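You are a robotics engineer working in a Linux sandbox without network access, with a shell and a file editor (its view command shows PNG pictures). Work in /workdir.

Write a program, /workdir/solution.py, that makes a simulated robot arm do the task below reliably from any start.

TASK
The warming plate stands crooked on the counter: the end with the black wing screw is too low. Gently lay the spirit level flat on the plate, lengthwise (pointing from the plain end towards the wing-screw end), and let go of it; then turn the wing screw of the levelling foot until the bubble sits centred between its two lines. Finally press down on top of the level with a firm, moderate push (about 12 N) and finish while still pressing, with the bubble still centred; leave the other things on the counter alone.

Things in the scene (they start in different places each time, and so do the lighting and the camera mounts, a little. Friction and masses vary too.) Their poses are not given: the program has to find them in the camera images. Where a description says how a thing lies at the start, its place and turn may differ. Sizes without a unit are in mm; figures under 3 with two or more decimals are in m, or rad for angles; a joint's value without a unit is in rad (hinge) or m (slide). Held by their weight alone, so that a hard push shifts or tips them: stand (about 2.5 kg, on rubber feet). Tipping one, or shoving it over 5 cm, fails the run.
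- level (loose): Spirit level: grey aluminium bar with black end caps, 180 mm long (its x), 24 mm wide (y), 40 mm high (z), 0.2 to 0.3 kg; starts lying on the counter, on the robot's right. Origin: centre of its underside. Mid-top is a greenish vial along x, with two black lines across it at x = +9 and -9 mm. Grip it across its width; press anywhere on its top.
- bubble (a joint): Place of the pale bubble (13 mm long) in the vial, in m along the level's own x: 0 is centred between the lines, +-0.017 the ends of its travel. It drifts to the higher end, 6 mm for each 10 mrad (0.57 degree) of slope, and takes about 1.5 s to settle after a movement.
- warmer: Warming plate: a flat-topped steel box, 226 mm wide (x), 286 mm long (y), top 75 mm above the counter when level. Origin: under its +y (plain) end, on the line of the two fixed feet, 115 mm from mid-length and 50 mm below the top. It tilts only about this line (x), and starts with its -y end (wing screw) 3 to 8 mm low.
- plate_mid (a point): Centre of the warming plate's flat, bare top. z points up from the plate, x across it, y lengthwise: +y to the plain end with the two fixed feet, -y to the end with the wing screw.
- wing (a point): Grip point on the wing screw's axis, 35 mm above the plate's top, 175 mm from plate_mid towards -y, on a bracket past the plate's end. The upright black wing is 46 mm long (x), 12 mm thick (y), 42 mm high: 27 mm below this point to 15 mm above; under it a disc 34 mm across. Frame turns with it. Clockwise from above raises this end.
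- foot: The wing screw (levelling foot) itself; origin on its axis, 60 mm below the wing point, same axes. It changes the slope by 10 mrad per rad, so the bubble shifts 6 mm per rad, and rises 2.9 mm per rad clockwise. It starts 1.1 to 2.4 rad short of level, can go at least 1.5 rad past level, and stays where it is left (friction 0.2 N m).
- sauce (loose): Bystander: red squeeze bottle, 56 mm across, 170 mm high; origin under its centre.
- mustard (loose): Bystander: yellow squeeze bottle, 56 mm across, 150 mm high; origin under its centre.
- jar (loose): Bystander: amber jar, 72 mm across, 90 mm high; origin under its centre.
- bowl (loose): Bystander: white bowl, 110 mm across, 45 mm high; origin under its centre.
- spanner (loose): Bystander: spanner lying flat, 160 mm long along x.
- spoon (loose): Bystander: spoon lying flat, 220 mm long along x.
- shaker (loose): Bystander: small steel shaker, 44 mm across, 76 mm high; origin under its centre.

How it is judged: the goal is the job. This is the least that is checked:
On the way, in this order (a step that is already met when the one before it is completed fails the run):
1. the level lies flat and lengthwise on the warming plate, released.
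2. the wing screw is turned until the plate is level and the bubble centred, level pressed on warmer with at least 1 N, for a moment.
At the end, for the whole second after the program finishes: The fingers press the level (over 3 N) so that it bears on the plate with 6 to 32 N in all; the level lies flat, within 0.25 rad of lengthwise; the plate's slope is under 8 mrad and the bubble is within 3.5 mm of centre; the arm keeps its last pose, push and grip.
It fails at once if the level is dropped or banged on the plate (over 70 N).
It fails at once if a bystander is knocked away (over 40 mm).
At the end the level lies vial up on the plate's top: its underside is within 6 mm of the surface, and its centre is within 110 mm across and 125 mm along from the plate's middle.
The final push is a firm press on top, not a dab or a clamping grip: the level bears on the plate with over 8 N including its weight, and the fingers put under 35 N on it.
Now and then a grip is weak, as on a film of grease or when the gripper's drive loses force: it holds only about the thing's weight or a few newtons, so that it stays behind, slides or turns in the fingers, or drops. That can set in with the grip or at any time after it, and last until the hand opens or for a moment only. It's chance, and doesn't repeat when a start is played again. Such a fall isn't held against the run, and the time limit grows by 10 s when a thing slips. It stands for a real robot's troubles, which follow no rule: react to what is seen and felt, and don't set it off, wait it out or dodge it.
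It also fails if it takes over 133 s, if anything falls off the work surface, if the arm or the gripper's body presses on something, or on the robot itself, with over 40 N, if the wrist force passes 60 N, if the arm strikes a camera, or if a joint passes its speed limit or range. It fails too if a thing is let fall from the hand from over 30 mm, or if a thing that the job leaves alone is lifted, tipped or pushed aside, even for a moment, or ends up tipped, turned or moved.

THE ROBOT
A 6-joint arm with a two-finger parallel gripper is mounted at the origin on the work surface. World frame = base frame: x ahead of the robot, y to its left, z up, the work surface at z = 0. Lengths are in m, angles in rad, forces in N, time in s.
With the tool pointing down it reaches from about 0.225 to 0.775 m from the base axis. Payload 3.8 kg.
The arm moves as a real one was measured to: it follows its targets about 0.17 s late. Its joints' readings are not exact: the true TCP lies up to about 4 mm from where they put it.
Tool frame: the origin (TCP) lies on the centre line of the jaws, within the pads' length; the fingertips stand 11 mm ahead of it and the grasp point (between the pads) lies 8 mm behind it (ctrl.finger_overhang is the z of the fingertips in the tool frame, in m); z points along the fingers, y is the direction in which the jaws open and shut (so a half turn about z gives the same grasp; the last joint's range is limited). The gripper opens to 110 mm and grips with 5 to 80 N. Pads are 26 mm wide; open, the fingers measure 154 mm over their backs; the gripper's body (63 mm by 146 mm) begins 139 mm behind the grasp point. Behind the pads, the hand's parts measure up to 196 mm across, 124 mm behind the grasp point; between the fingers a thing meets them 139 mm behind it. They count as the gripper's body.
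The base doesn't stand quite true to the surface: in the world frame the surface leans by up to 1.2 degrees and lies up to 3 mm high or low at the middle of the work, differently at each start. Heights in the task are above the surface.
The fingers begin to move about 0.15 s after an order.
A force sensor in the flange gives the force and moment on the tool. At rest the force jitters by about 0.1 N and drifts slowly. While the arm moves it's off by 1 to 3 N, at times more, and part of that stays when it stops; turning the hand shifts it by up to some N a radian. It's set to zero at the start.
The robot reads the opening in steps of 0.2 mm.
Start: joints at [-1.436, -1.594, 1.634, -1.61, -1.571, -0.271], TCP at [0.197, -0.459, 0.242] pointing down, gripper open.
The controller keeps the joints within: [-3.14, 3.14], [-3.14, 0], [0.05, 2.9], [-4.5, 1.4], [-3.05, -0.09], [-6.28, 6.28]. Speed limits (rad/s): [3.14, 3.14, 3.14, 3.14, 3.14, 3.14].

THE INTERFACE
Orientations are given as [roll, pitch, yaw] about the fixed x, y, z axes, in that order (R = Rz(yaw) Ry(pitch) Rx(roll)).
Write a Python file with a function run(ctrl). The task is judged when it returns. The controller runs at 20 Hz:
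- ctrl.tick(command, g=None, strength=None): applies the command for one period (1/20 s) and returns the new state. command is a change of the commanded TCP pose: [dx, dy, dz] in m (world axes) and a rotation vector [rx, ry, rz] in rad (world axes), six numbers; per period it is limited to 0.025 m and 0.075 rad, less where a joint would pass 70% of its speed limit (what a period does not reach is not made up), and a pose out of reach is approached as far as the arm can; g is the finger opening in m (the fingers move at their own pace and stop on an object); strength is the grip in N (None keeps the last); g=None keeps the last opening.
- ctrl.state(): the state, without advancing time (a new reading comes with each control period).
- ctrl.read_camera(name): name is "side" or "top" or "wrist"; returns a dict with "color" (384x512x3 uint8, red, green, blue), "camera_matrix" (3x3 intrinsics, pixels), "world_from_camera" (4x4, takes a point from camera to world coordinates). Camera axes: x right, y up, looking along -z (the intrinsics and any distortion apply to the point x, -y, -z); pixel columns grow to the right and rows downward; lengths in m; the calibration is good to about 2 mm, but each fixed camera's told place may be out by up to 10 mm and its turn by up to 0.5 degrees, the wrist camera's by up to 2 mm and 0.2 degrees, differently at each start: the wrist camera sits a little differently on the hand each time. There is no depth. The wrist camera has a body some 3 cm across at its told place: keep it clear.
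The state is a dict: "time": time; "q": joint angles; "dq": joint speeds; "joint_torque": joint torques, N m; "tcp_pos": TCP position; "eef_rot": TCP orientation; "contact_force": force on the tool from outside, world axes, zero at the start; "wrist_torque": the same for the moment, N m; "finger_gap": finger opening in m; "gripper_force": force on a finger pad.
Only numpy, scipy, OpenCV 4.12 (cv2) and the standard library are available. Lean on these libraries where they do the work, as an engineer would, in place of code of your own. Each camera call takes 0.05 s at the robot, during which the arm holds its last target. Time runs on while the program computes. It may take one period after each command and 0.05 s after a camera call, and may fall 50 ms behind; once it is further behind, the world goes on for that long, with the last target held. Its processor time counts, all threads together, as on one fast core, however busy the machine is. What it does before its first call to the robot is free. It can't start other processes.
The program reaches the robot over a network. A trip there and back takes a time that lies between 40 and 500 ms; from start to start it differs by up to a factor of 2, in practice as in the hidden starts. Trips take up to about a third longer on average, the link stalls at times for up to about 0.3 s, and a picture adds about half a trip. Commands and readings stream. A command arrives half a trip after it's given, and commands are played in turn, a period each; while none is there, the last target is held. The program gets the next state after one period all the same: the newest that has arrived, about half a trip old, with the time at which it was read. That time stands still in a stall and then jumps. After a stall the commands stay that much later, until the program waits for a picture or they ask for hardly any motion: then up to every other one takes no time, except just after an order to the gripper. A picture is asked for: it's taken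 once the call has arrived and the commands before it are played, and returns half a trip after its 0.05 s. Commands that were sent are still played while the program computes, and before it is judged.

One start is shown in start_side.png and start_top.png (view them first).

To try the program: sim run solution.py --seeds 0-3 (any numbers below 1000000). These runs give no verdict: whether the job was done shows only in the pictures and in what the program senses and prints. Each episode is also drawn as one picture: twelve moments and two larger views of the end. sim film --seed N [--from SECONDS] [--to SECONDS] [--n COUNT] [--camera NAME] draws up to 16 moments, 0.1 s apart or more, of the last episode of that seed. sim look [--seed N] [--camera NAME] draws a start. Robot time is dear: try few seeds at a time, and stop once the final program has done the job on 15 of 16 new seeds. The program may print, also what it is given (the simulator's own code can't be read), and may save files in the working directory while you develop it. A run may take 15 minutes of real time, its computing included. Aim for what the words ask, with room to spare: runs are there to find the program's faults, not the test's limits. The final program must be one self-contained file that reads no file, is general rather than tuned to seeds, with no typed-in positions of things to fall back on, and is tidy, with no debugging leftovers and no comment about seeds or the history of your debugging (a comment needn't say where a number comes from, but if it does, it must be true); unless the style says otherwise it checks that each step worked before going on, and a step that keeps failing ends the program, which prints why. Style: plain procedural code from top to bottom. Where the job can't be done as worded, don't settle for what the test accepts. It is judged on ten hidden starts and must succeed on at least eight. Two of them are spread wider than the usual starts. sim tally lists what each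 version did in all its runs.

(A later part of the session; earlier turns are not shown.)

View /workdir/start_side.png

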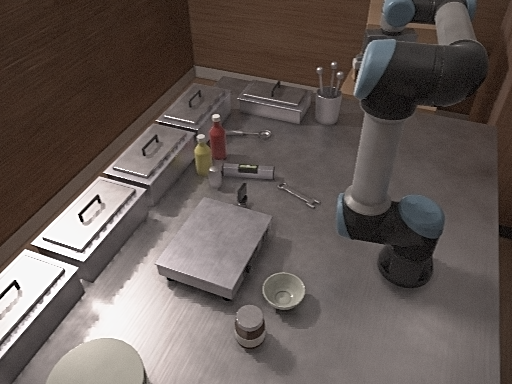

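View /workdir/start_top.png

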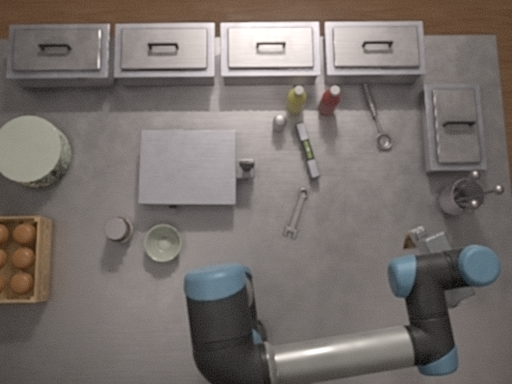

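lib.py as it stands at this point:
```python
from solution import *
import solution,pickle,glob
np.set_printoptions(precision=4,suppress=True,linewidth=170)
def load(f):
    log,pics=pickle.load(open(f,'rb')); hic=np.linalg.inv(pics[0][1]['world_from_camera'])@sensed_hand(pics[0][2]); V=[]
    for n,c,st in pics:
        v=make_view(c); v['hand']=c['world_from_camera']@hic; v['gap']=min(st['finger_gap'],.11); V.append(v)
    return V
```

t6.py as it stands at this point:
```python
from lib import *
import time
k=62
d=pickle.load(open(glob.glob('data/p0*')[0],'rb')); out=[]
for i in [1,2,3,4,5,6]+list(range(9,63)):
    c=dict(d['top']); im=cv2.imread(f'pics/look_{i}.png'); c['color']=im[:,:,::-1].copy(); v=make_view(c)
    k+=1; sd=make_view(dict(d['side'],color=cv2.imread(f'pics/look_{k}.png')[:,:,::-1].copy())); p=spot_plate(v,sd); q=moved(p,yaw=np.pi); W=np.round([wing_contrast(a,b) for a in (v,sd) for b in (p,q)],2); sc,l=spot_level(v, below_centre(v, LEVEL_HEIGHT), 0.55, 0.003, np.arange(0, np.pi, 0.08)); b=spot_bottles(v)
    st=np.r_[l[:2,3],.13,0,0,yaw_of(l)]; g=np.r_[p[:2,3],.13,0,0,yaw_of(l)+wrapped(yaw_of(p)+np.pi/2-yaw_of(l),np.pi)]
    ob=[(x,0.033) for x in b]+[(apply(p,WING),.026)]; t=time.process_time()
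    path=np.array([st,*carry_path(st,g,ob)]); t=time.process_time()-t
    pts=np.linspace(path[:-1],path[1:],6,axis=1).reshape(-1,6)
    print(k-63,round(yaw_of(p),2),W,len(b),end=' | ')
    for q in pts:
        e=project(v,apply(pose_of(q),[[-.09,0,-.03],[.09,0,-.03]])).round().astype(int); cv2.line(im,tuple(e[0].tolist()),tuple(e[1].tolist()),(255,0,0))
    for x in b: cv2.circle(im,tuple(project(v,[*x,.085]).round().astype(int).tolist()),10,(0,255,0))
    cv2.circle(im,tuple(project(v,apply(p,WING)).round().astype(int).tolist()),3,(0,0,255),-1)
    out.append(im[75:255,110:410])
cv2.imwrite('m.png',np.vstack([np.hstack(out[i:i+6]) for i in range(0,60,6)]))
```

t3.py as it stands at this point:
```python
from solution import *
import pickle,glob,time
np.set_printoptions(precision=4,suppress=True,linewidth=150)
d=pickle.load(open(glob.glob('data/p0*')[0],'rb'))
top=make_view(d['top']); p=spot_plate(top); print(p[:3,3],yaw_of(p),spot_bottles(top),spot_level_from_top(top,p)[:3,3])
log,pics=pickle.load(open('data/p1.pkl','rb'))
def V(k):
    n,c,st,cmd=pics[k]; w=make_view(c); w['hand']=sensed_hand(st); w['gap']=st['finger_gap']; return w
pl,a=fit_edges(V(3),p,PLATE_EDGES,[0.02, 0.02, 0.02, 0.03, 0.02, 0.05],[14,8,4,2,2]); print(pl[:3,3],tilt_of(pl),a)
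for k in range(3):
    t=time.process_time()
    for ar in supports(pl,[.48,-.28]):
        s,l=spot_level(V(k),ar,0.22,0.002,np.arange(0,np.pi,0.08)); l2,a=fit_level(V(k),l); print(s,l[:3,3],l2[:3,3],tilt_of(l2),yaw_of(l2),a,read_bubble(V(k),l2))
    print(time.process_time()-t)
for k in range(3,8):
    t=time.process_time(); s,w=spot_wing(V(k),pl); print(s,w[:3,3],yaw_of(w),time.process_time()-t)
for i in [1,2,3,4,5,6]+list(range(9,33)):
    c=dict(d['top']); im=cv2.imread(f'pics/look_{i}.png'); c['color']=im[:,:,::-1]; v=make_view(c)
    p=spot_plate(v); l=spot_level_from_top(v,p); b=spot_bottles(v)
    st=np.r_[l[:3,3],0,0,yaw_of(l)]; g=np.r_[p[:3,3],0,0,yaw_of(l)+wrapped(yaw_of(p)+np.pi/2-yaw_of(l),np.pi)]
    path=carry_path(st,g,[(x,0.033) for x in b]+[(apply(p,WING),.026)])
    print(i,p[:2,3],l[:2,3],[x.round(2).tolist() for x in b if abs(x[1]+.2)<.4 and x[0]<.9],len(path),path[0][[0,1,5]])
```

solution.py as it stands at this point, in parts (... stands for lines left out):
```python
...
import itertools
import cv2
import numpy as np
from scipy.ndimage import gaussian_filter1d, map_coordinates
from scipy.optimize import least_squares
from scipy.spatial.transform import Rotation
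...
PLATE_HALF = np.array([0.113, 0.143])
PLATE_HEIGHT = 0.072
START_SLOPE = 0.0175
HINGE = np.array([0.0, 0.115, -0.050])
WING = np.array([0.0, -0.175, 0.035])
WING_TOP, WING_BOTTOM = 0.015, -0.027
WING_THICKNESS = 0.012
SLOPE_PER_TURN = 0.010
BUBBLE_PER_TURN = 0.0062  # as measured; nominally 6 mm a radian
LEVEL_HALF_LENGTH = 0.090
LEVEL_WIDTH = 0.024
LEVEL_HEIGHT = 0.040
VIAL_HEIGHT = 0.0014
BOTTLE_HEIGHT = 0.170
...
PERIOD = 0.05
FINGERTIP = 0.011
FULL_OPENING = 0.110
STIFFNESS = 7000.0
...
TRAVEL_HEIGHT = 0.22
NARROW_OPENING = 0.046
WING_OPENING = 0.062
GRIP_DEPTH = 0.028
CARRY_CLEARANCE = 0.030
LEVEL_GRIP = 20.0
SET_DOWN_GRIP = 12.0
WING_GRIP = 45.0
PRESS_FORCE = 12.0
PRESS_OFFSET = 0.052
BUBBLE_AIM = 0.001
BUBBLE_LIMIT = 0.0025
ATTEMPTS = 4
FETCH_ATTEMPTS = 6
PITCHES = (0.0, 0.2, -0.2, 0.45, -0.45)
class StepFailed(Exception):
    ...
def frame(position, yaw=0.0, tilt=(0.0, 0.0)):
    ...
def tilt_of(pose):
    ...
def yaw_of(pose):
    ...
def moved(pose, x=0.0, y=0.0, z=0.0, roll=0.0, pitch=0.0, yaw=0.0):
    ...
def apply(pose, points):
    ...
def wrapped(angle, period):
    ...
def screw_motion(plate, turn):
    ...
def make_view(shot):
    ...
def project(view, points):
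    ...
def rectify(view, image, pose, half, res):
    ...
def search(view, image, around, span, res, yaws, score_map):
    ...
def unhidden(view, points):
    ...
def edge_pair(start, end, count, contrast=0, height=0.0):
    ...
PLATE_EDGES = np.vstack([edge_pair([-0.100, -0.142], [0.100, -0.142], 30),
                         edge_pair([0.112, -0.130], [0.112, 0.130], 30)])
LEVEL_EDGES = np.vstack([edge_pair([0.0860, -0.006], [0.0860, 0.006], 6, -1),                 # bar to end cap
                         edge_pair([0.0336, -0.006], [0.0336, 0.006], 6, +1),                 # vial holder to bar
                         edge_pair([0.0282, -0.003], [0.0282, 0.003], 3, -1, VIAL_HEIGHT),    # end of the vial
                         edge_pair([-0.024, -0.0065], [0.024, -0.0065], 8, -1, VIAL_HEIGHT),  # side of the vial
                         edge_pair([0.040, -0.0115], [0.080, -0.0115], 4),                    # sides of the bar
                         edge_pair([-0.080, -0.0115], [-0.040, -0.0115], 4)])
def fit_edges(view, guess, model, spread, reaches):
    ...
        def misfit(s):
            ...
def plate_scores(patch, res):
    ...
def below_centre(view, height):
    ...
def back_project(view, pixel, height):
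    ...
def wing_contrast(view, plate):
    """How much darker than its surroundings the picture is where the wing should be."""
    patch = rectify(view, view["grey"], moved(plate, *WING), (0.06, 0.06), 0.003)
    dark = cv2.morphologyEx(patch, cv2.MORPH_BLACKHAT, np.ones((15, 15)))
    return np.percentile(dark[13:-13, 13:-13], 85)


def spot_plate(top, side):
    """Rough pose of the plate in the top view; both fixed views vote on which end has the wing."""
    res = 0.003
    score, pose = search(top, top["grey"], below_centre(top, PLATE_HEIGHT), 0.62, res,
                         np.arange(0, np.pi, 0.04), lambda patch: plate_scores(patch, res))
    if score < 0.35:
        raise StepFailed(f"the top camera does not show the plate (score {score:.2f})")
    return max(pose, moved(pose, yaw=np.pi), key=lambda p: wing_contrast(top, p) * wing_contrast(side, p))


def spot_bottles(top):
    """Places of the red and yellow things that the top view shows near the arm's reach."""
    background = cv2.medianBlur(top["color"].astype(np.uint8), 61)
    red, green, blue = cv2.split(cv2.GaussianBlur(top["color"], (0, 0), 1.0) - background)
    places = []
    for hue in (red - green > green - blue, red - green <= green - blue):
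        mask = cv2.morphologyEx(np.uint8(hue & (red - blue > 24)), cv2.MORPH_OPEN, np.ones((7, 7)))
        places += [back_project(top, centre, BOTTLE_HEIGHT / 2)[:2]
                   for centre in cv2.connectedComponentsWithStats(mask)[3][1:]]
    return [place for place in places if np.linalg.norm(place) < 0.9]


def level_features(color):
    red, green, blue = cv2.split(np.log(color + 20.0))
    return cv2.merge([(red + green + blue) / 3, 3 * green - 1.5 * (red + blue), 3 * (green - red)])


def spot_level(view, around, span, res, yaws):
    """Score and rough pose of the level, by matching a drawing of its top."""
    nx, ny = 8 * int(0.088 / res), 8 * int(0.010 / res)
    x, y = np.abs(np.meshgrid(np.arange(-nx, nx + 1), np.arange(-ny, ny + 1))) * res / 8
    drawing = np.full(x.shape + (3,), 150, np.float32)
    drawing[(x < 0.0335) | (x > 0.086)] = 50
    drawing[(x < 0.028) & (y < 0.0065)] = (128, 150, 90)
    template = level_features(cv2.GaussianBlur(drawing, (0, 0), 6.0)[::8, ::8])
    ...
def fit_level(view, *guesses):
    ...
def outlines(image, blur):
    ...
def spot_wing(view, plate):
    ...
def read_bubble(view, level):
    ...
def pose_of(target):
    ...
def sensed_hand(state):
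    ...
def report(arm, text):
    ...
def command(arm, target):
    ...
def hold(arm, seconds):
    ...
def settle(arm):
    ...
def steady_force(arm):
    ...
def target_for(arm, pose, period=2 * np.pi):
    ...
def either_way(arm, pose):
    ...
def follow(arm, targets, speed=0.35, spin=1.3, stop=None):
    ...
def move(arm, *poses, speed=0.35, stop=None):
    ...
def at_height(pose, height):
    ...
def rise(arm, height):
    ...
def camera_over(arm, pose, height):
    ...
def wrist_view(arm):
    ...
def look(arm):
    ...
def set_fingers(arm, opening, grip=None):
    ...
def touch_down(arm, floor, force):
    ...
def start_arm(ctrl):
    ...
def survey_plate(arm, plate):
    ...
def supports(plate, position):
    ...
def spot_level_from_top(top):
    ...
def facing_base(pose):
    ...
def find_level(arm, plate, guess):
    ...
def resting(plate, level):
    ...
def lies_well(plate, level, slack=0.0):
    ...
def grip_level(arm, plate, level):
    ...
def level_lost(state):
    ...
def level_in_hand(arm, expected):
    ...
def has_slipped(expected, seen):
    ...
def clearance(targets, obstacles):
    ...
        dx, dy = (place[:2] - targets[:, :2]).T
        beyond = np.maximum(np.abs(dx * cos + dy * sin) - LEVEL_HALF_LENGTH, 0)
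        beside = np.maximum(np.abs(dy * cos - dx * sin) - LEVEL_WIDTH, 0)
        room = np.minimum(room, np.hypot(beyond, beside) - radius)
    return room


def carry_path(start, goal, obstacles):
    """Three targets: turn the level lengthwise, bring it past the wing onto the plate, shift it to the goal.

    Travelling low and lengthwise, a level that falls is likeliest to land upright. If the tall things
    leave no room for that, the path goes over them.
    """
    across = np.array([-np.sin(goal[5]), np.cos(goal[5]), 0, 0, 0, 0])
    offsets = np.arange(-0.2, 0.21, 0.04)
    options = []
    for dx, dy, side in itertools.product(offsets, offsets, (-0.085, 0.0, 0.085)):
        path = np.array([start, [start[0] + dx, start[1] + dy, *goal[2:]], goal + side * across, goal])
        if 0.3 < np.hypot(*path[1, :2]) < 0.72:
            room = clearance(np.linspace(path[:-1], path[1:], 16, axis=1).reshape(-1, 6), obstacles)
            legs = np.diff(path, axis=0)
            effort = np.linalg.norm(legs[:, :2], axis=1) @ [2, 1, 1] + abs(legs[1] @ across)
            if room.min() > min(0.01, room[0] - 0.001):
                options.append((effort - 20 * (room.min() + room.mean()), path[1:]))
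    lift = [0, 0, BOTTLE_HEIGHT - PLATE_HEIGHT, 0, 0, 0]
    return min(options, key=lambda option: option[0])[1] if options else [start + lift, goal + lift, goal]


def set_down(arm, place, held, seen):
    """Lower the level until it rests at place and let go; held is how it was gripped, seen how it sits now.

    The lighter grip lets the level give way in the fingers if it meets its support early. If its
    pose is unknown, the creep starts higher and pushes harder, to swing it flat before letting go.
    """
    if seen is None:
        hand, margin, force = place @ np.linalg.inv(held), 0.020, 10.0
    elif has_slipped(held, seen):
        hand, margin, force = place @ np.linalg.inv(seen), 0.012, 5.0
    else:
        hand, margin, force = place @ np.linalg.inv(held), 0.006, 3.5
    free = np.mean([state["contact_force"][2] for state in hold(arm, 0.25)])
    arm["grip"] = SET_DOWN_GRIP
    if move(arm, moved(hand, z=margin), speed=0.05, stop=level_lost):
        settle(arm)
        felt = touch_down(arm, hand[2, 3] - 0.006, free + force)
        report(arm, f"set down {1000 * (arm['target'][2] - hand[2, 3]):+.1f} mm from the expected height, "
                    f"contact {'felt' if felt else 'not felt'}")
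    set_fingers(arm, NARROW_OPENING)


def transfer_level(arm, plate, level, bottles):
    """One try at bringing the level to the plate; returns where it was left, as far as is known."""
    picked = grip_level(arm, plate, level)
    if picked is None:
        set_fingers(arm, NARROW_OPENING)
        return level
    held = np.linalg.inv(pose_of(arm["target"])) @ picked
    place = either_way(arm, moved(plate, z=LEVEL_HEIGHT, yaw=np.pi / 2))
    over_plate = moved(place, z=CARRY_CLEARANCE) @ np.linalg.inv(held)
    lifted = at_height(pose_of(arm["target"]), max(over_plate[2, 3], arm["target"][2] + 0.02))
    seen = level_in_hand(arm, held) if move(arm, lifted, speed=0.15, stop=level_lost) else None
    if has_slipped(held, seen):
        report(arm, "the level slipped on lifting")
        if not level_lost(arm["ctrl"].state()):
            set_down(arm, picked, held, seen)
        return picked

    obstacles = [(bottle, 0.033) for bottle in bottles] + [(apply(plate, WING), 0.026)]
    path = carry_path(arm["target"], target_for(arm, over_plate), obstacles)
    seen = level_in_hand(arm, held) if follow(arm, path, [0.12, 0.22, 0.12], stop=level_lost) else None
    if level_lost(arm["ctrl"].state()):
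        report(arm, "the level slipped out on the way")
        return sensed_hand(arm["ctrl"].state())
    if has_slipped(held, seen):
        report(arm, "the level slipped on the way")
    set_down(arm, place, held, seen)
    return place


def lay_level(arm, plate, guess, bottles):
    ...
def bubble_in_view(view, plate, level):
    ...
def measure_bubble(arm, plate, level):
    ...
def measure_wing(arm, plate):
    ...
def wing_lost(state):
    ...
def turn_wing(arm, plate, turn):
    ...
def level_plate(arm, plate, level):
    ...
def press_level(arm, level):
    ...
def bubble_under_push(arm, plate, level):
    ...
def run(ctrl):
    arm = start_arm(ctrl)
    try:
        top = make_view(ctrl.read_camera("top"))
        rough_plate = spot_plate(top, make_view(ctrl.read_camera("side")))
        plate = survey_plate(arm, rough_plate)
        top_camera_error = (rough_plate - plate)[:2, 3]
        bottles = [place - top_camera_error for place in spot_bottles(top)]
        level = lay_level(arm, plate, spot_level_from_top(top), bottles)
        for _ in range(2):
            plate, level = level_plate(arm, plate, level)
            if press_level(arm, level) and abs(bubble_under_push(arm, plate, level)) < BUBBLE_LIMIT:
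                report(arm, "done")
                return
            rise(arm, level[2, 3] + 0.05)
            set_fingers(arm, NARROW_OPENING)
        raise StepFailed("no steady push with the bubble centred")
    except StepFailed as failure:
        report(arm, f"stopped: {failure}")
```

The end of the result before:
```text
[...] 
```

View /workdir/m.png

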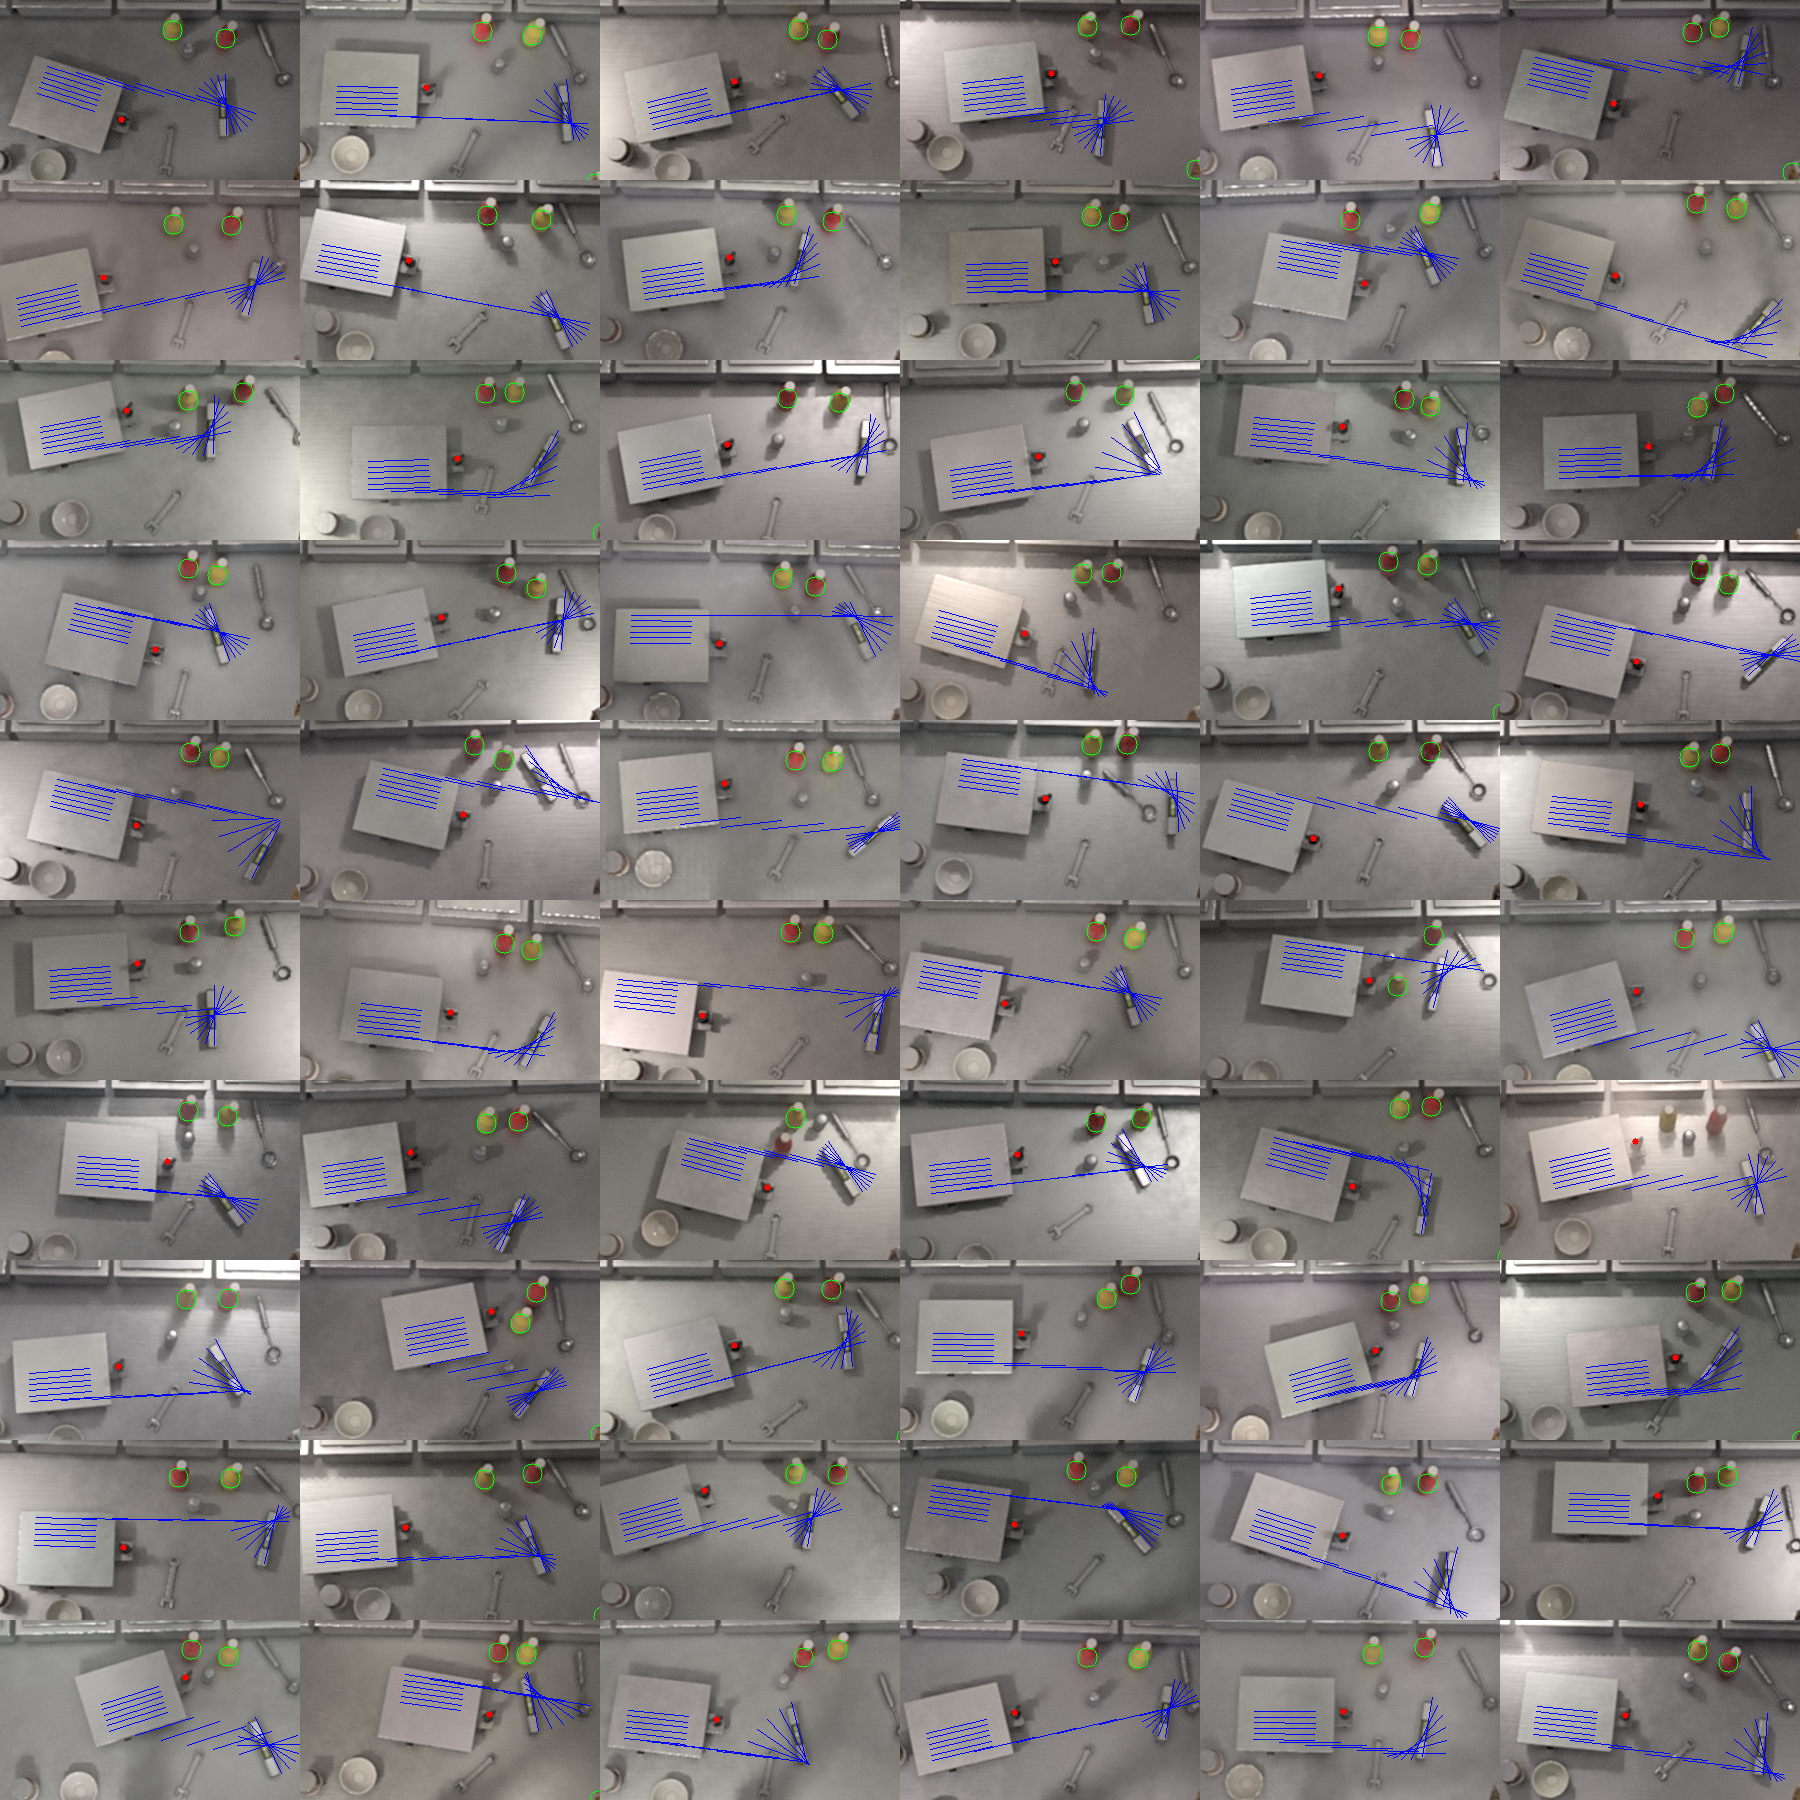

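```bash
cd /workdir; cat > t7.py <<'E'
from lib import *
d=pickle.load(open(glob.glob('data/p0*')[0],'rb')); out=[]
for n,i in enumerate([1,2,3,4,5,6]+list(range(9,63))):
    c=dict(d['top']); im=cv2.imread(f'pics/look_{i}.png'); c['color']=im[:,:,::-1].copy(); v=make_view(c)
    lg=lambda a:np.log(a+20.0).astype(np.float32)
    r,g,b=cv2.split(lg(cv2.blur(v['color'],(9,9)))-lg(cv2.medianBlur(c['color'],61)))
    rows,cols=np.indices(r.shape); ray=np.linalg.solve(v['P'][:,:3],np.array([cols.ravel(),rows.ravel(),np.ones(r.size)])).T
    P=v['eye']+ray*(0.085-v['eye'][2])/ray[:,2:]; ok=(np.linalg.norm(P[:,:2],axis=1)<0.9).reshape(r.shape)
    o=[]
    for m in (r-g-1.5*np.maximum(g-b,0), g-b-1.5*np.maximum(r-g,0)):
        m=m*ok; _,s,_,u=cv2.minMaxLoc(m); cv2.circle(im,u,10,(0,255,0)); cv2.circle(m,u,22,0,-1); s2=m.max(); o+=[s,s2]
    print(n,np.round(o,2),end=' | '); out.append(im[75:255,110:410])
    if n in (38,41): print(c['color'][75+64,110+184],c['color'][75+40,110+216],c['color'][75+40,110+167])
cv2.imwrite('m.png',np.vstack([np.hstack(out[i:i+6]) for i in range(0,60,6)]))
E
python3 t7.py
```

View /workdir/m.png

```text
0 [0.68 0.13 0.42 0.21] | 1 [0.78 0.13 0.44 0.21] | 2 [0.65 0.16 0.38 0.2 ] | 3 [0.63 0.14 0.33 0.21] | 4 [0.7  0.11 0.43 0.22] | 5 [0.68 0.11 0.38 0.22] | 6 [0.58 0.16 0.35 0.17] | 7 [0.7  0.21 0.36 0.2 ] | 8 [0.67 0.2  0.42 0.2 ] | 9 [0.64 0.14 0.27 0.2 ] | 10 [0.61 0.18 0.5  0.21] | 11 [0.69 0.15 0.46 0.19] | 12 [0.65 0.16 0.34 0.17] | 13 [0.62 0.16 0.28 0.15] | 14 [0.64 0.16 0.28 0.18] | 15 [0.44 0.17 0.26 0.09] | 16 [0.7  0.11 0.39 0.18] | 17 [0.67 0.12 0.35 0.2 ] | 18 [0.71 0.15 0.38 0.2 ] | 19 [0.64 0.15 0.24 0.16] | 20 [0.66 0.18 0.36 0.16] | 21 [0.57 0.17 0.26 0.19] | 22 [0.62 0.15 0.33 0.2 ] | 23 [0.58 0.13 0.34 0.19] | 24 [0.72 0.14 0.4  0.19] | 25 [0.43 0.13 0.13 0.1 ] | 26 [0.69 0.22 0.45 0.17] | 27 [0.66 0.18 0.36 0.2 ] | 28 [0.63 0.15 0.24 0.17] | 29 [0.72 0.17 0.41 0.21] | 30 [0.62 0.17 0.38 0.18] | 31 [0.68 0.16 0.37 0.19] |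 32 [0.75 0.16 0.42 0.2 ] | 33 [0.71 0.12 0.43 0.19] | 34 [0.32 0.13 0.14 0.12] | 35 [0.61 0.18 0.31 0.16] | 36 [0.28 0.14 0.21 0.17] | 37 [0.79 0.11 0.48 0.22] | 38 [0.35 0.15 0.2  0.12] | [84 52 47] [101  97  88] [143 139 132]
39 [0.65 0.16 0.22 0.12] | 40 [0.73 0.13 0.44 0.17] | 41 [0.25 0.14 0.11 0.11] | [107  99  93] [131  88  82] [137 119  88]
42 [0.2  0.12 0.14 0.11] | 43 [0.73 0.12 0.42 0.2 ] | 44 [0.68 0.19 0.33 0.17] | 45 [0.68 0.16 0.33 0.19] | 46 [0.62 0.1  0.38 0.21] | 47 [0.62 0.18 0.28 0.17] | 48 [0.65 0.16 0.39 0.19] | 49 [0.61 0.17 0.29 0.16] | 50 [0.65 0.13 0.41 0.18] | 51 [0.73 0.17 0.25 0.17] | 52 [0.59 0.16 0.39 0.2 ] | 53 [0.67 0.18 0.3  0.17] | 54 [0.58 0.22 0.27 0.14] | 55 [0.62 0.15 0.38 0.18] | 56 [0.71 0.18 0.29 0.19] | 57 [0.65 0.13 0.48 0.22] | 58 [0.59 0.13 0.29 0.16] | 59 [0.69 0.17 0.29 0.21] |
```

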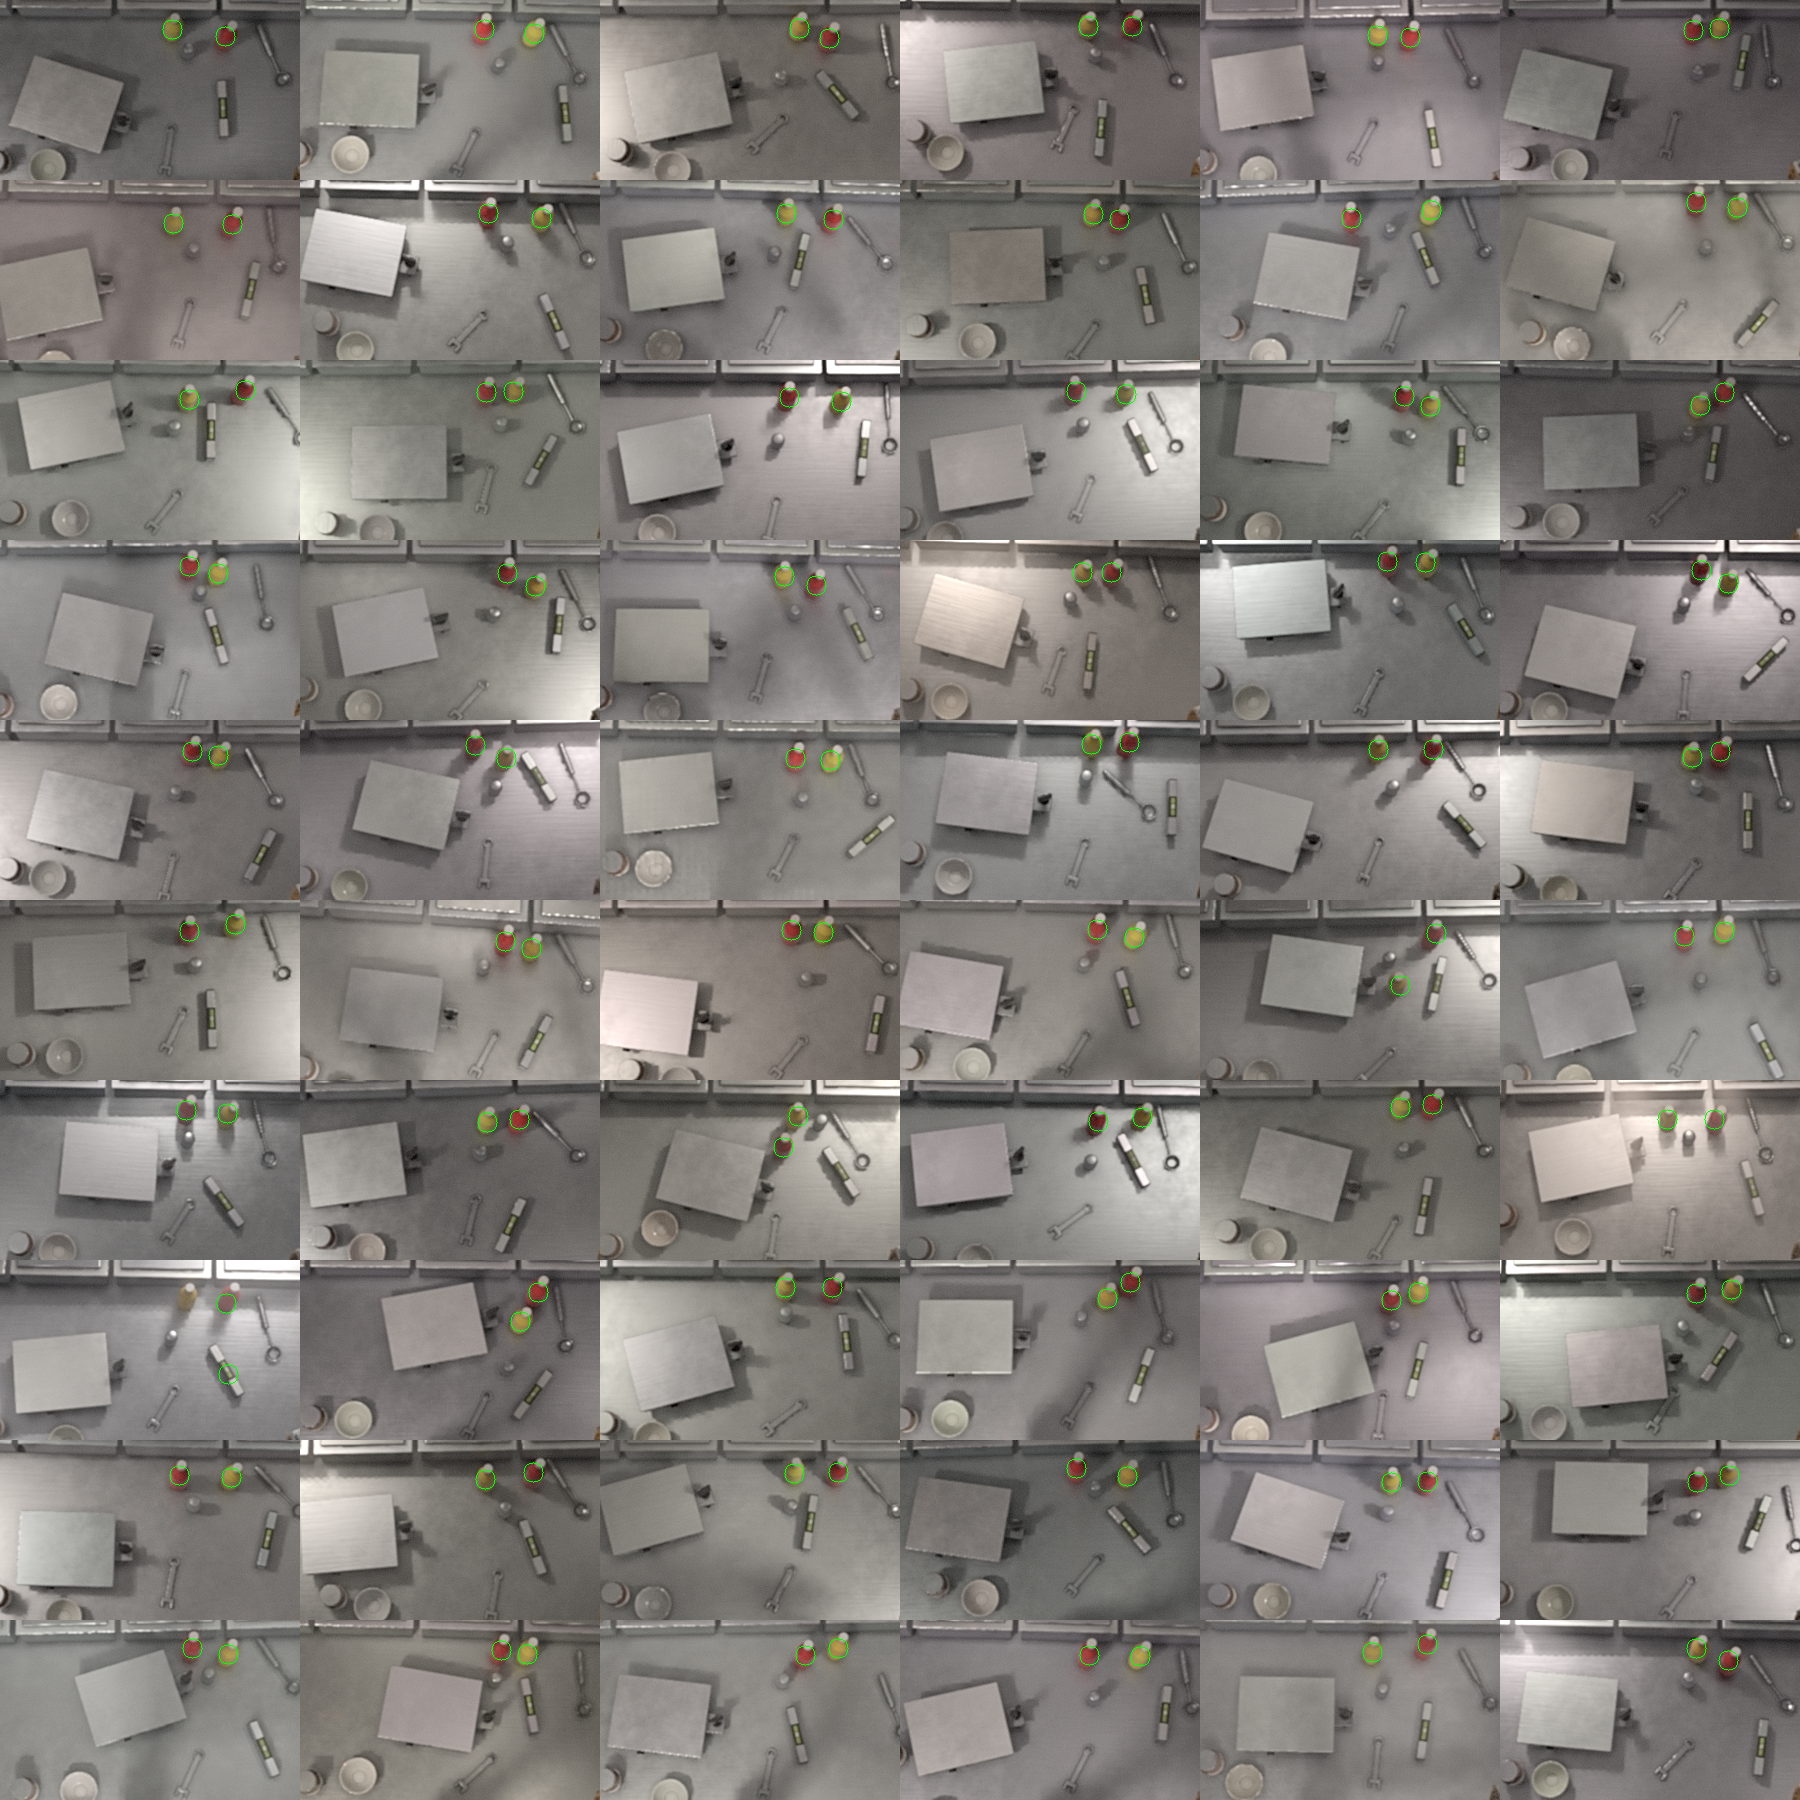

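```bash
cd /workdir; python3 - <<'E'
s=open('solution.py').read()
def rep(a,b):
    global s
    assert s.count(a)==1,a
    s=s.replace(a,b)
def between(a,b,new):
    global s
    i=s.index(a); j=s.index(b,i); s=s[:i]+new+s[j:]
rep('''def spot_plate(top, side):
    """Rough pose of the plate in the top view; both fixed views vote on which end has the wing."""''','''def spot_plate(top):
    """Rough pose of the plate in the top view, its -y end being the one that shows the wing."""''')
rep("wing_contrast(top, p) * wing_contrast(side, p)","wing_contrast(top, p)")
rep('spot_plate(top, make_view(ctrl.read_camera("side")))','spot_plate(top)')
between("def spot_bottles","def level_features",'''def spot_bottles(top):
    """Places of the red and the yellow bottle in the top view; None unless both stand out clearly."""
    res, span = 0.003, 0.6
    plane = below_centre(top, BOTTLE_HEIGHT / 2)
    patch = rectify(top, top["color"], plane, (span, span), res).astype(np.uint8)
    tint = np.log((cv2.medianBlur(patch, 11) + 20.0) / (cv2.medianBlur(patch, 61) + 20.0))
    red, green, blue = cv2.split(cv2.blur(tint, (7, 7)))
    places = apply(plane, np.dstack([*np.indices(red.shape)[::-1] * res - span, np.zeros(red.shape)]))[..., :2]
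    near = np.linalg.norm(places, axis=2) < 0.9
    bottles = []
    for score in (red - green - np.abs(green - blue), green - blue - np.abs(red - green)):
        best = places[np.unravel_index(np.argmax(score * near), score.shape)]
        elsewhere = near & (np.linalg.norm(places - best, axis=2) > 0.07)
        if score[near].max() < max(0.1, 1.6 * score[elsewhere].max()):
            return None
        bottles.append(best)
    return np.array(bottles)


''')
rep('''        top_camera_error = (rough_plate - plate)[:2, 3]
        bottles = [place - top_camera_error for place in spot_bottles(top)]
''','''        bottles = spot_bottles(top)
        if bottles is not None:
            bottles += (plate - rough_plate)[:2, 3]  # the top camera's error, as the plate shows it
''')
between("def carry_path","def set_down",'''def carry_path(start, goal, plate, bottles):
    """Three targets: turn the level lengthwise, bring it past the wing onto the plate, shift it to the goal.

    Travelling low and lengthwise, a level that falls is likeliest to land upright. If the bottles
    leave no room for that, or their places are unknown, the path goes over them.
    """
    lift = [0, 0, BOTTLE_HEIGHT - PLATE_HEIGHT, 0, 0, 0]
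    best, best_cost = [start + lift, goal + lift, goal], np.inf
    if bottles is None:
        return best
    obstacles = [(bottle, 0.033) for bottle in bottles] + [(apply(plate, WING), 0.026)]
    across = np.array([-np.sin(goal[5]), np.cos(goal[5]), 0, 0, 0, 0])
    offsets = np.arange(-0.2, 0.21, 0.04)
    for dx, dy, side in itertools.product(offsets, offsets, (-0.085, 0.0, 0.085)):
        path = np.array([start, [start[0] + dx, start[1] + dy, *goal[2:]], goal + side * across, goal])
        room = clearance(np.linspace(path[:-1], path[1:], 24, axis=1).reshape(-1, 6), obstacles)
        legs = np.diff(path, axis=0)
        cost = (np.linalg.norm(legs[:, :2], axis=1) @ [2, 1, 1] + abs(legs[1] @ across)
                - 20 * (room.min() + room.mean()))
        if 0.3 < np.hypot(*path[1, :2]) < 0.72 and room.min() > 0.02 and cost < best_cost:
            best, best_cost = path[1:], cost
    return best


''')
rep('''    obstacles = [(bottle, 0.033) for bottle in bottles] + [(apply(plate, WING), 0.026)]
    path = carry_path(arm["target"], target_for(arm, over_plate), obstacles)''','''    path = carry_path(arm["target"], target_for(arm, over_plate), plate, bottles)''')
open('solution.py','w').write(s)
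E
cat > t6.py <<'E'
from lib import *
import time
d=pickle.load(open(glob.glob('data/p0*')[0],'rb')); out=[]
for n,i in enumerate([1,2,3,4,5,6]+list(range(9,63))):
    c=dict(d['top']); im=cv2.imread(f'pics/look_{i}.png'); c['color']=im[:,:,::-1].copy(); v=make_view(c)
    p=spot_plate(v); l=spot_level_from_top(v); t=time.process_time(); b=spot_bottles(v)
    st=np.r_[l[:2,3],.13,0,0,yaw_of(l)]; g=np.r_[p[:2,3],.13,0,0,yaw_of(l)+wrapped(yaw_of(p)+np.pi/2-yaw_of(l),np.pi)]
    path=np.array([st,*carry_path(st,g,p,b)]); t=time.process_time()-t
    pts=np.linspace(path[:-1],path[1:],6,axis=1).reshape(-1,6)
    if b is None or path[1,2]>.2: print(n,b is None,round(t,2),end=' | ')
    else:
      for q in pts:
        e=project(v,apply(pose_of(q),[[-.09,0,-.03],[.09,0,-.03]])).round().astype(int); cv2.line(im,tuple(e[0].tolist()),tuple(e[1].tolist()),(255,0,0))
    for x in ([] if b is None else b): cv2.circle(im,tuple(project(v,[*x,.085]).round().astype(int).tolist()),10,(0,255,0))
    cv2.circle(im,tuple(project(v,apply(p,WING)).round().astype(int).tolist()),3,(0,0,255),-1)
    out.append(im[75:255,110:410])
cv2.imwrite('m.png',np.vstack([np.hstack(out[i:i+6]) for i in range(0,60,6)]))
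print([spot_bottles(load(f)[1]) is None for f in glob.glob('data/[ri]_*')])
E
python3 t6.py
```

View /workdir/m.png

```text
12 False 0.06 | 25 False 0.06 | 34 False 0.06 | 41 True 0.04 | 42 True 0.04 | 51 True 0.04 | [False, False, False, False, False, False, False, False, False, False, False, False, False, False, False, False, False]
```

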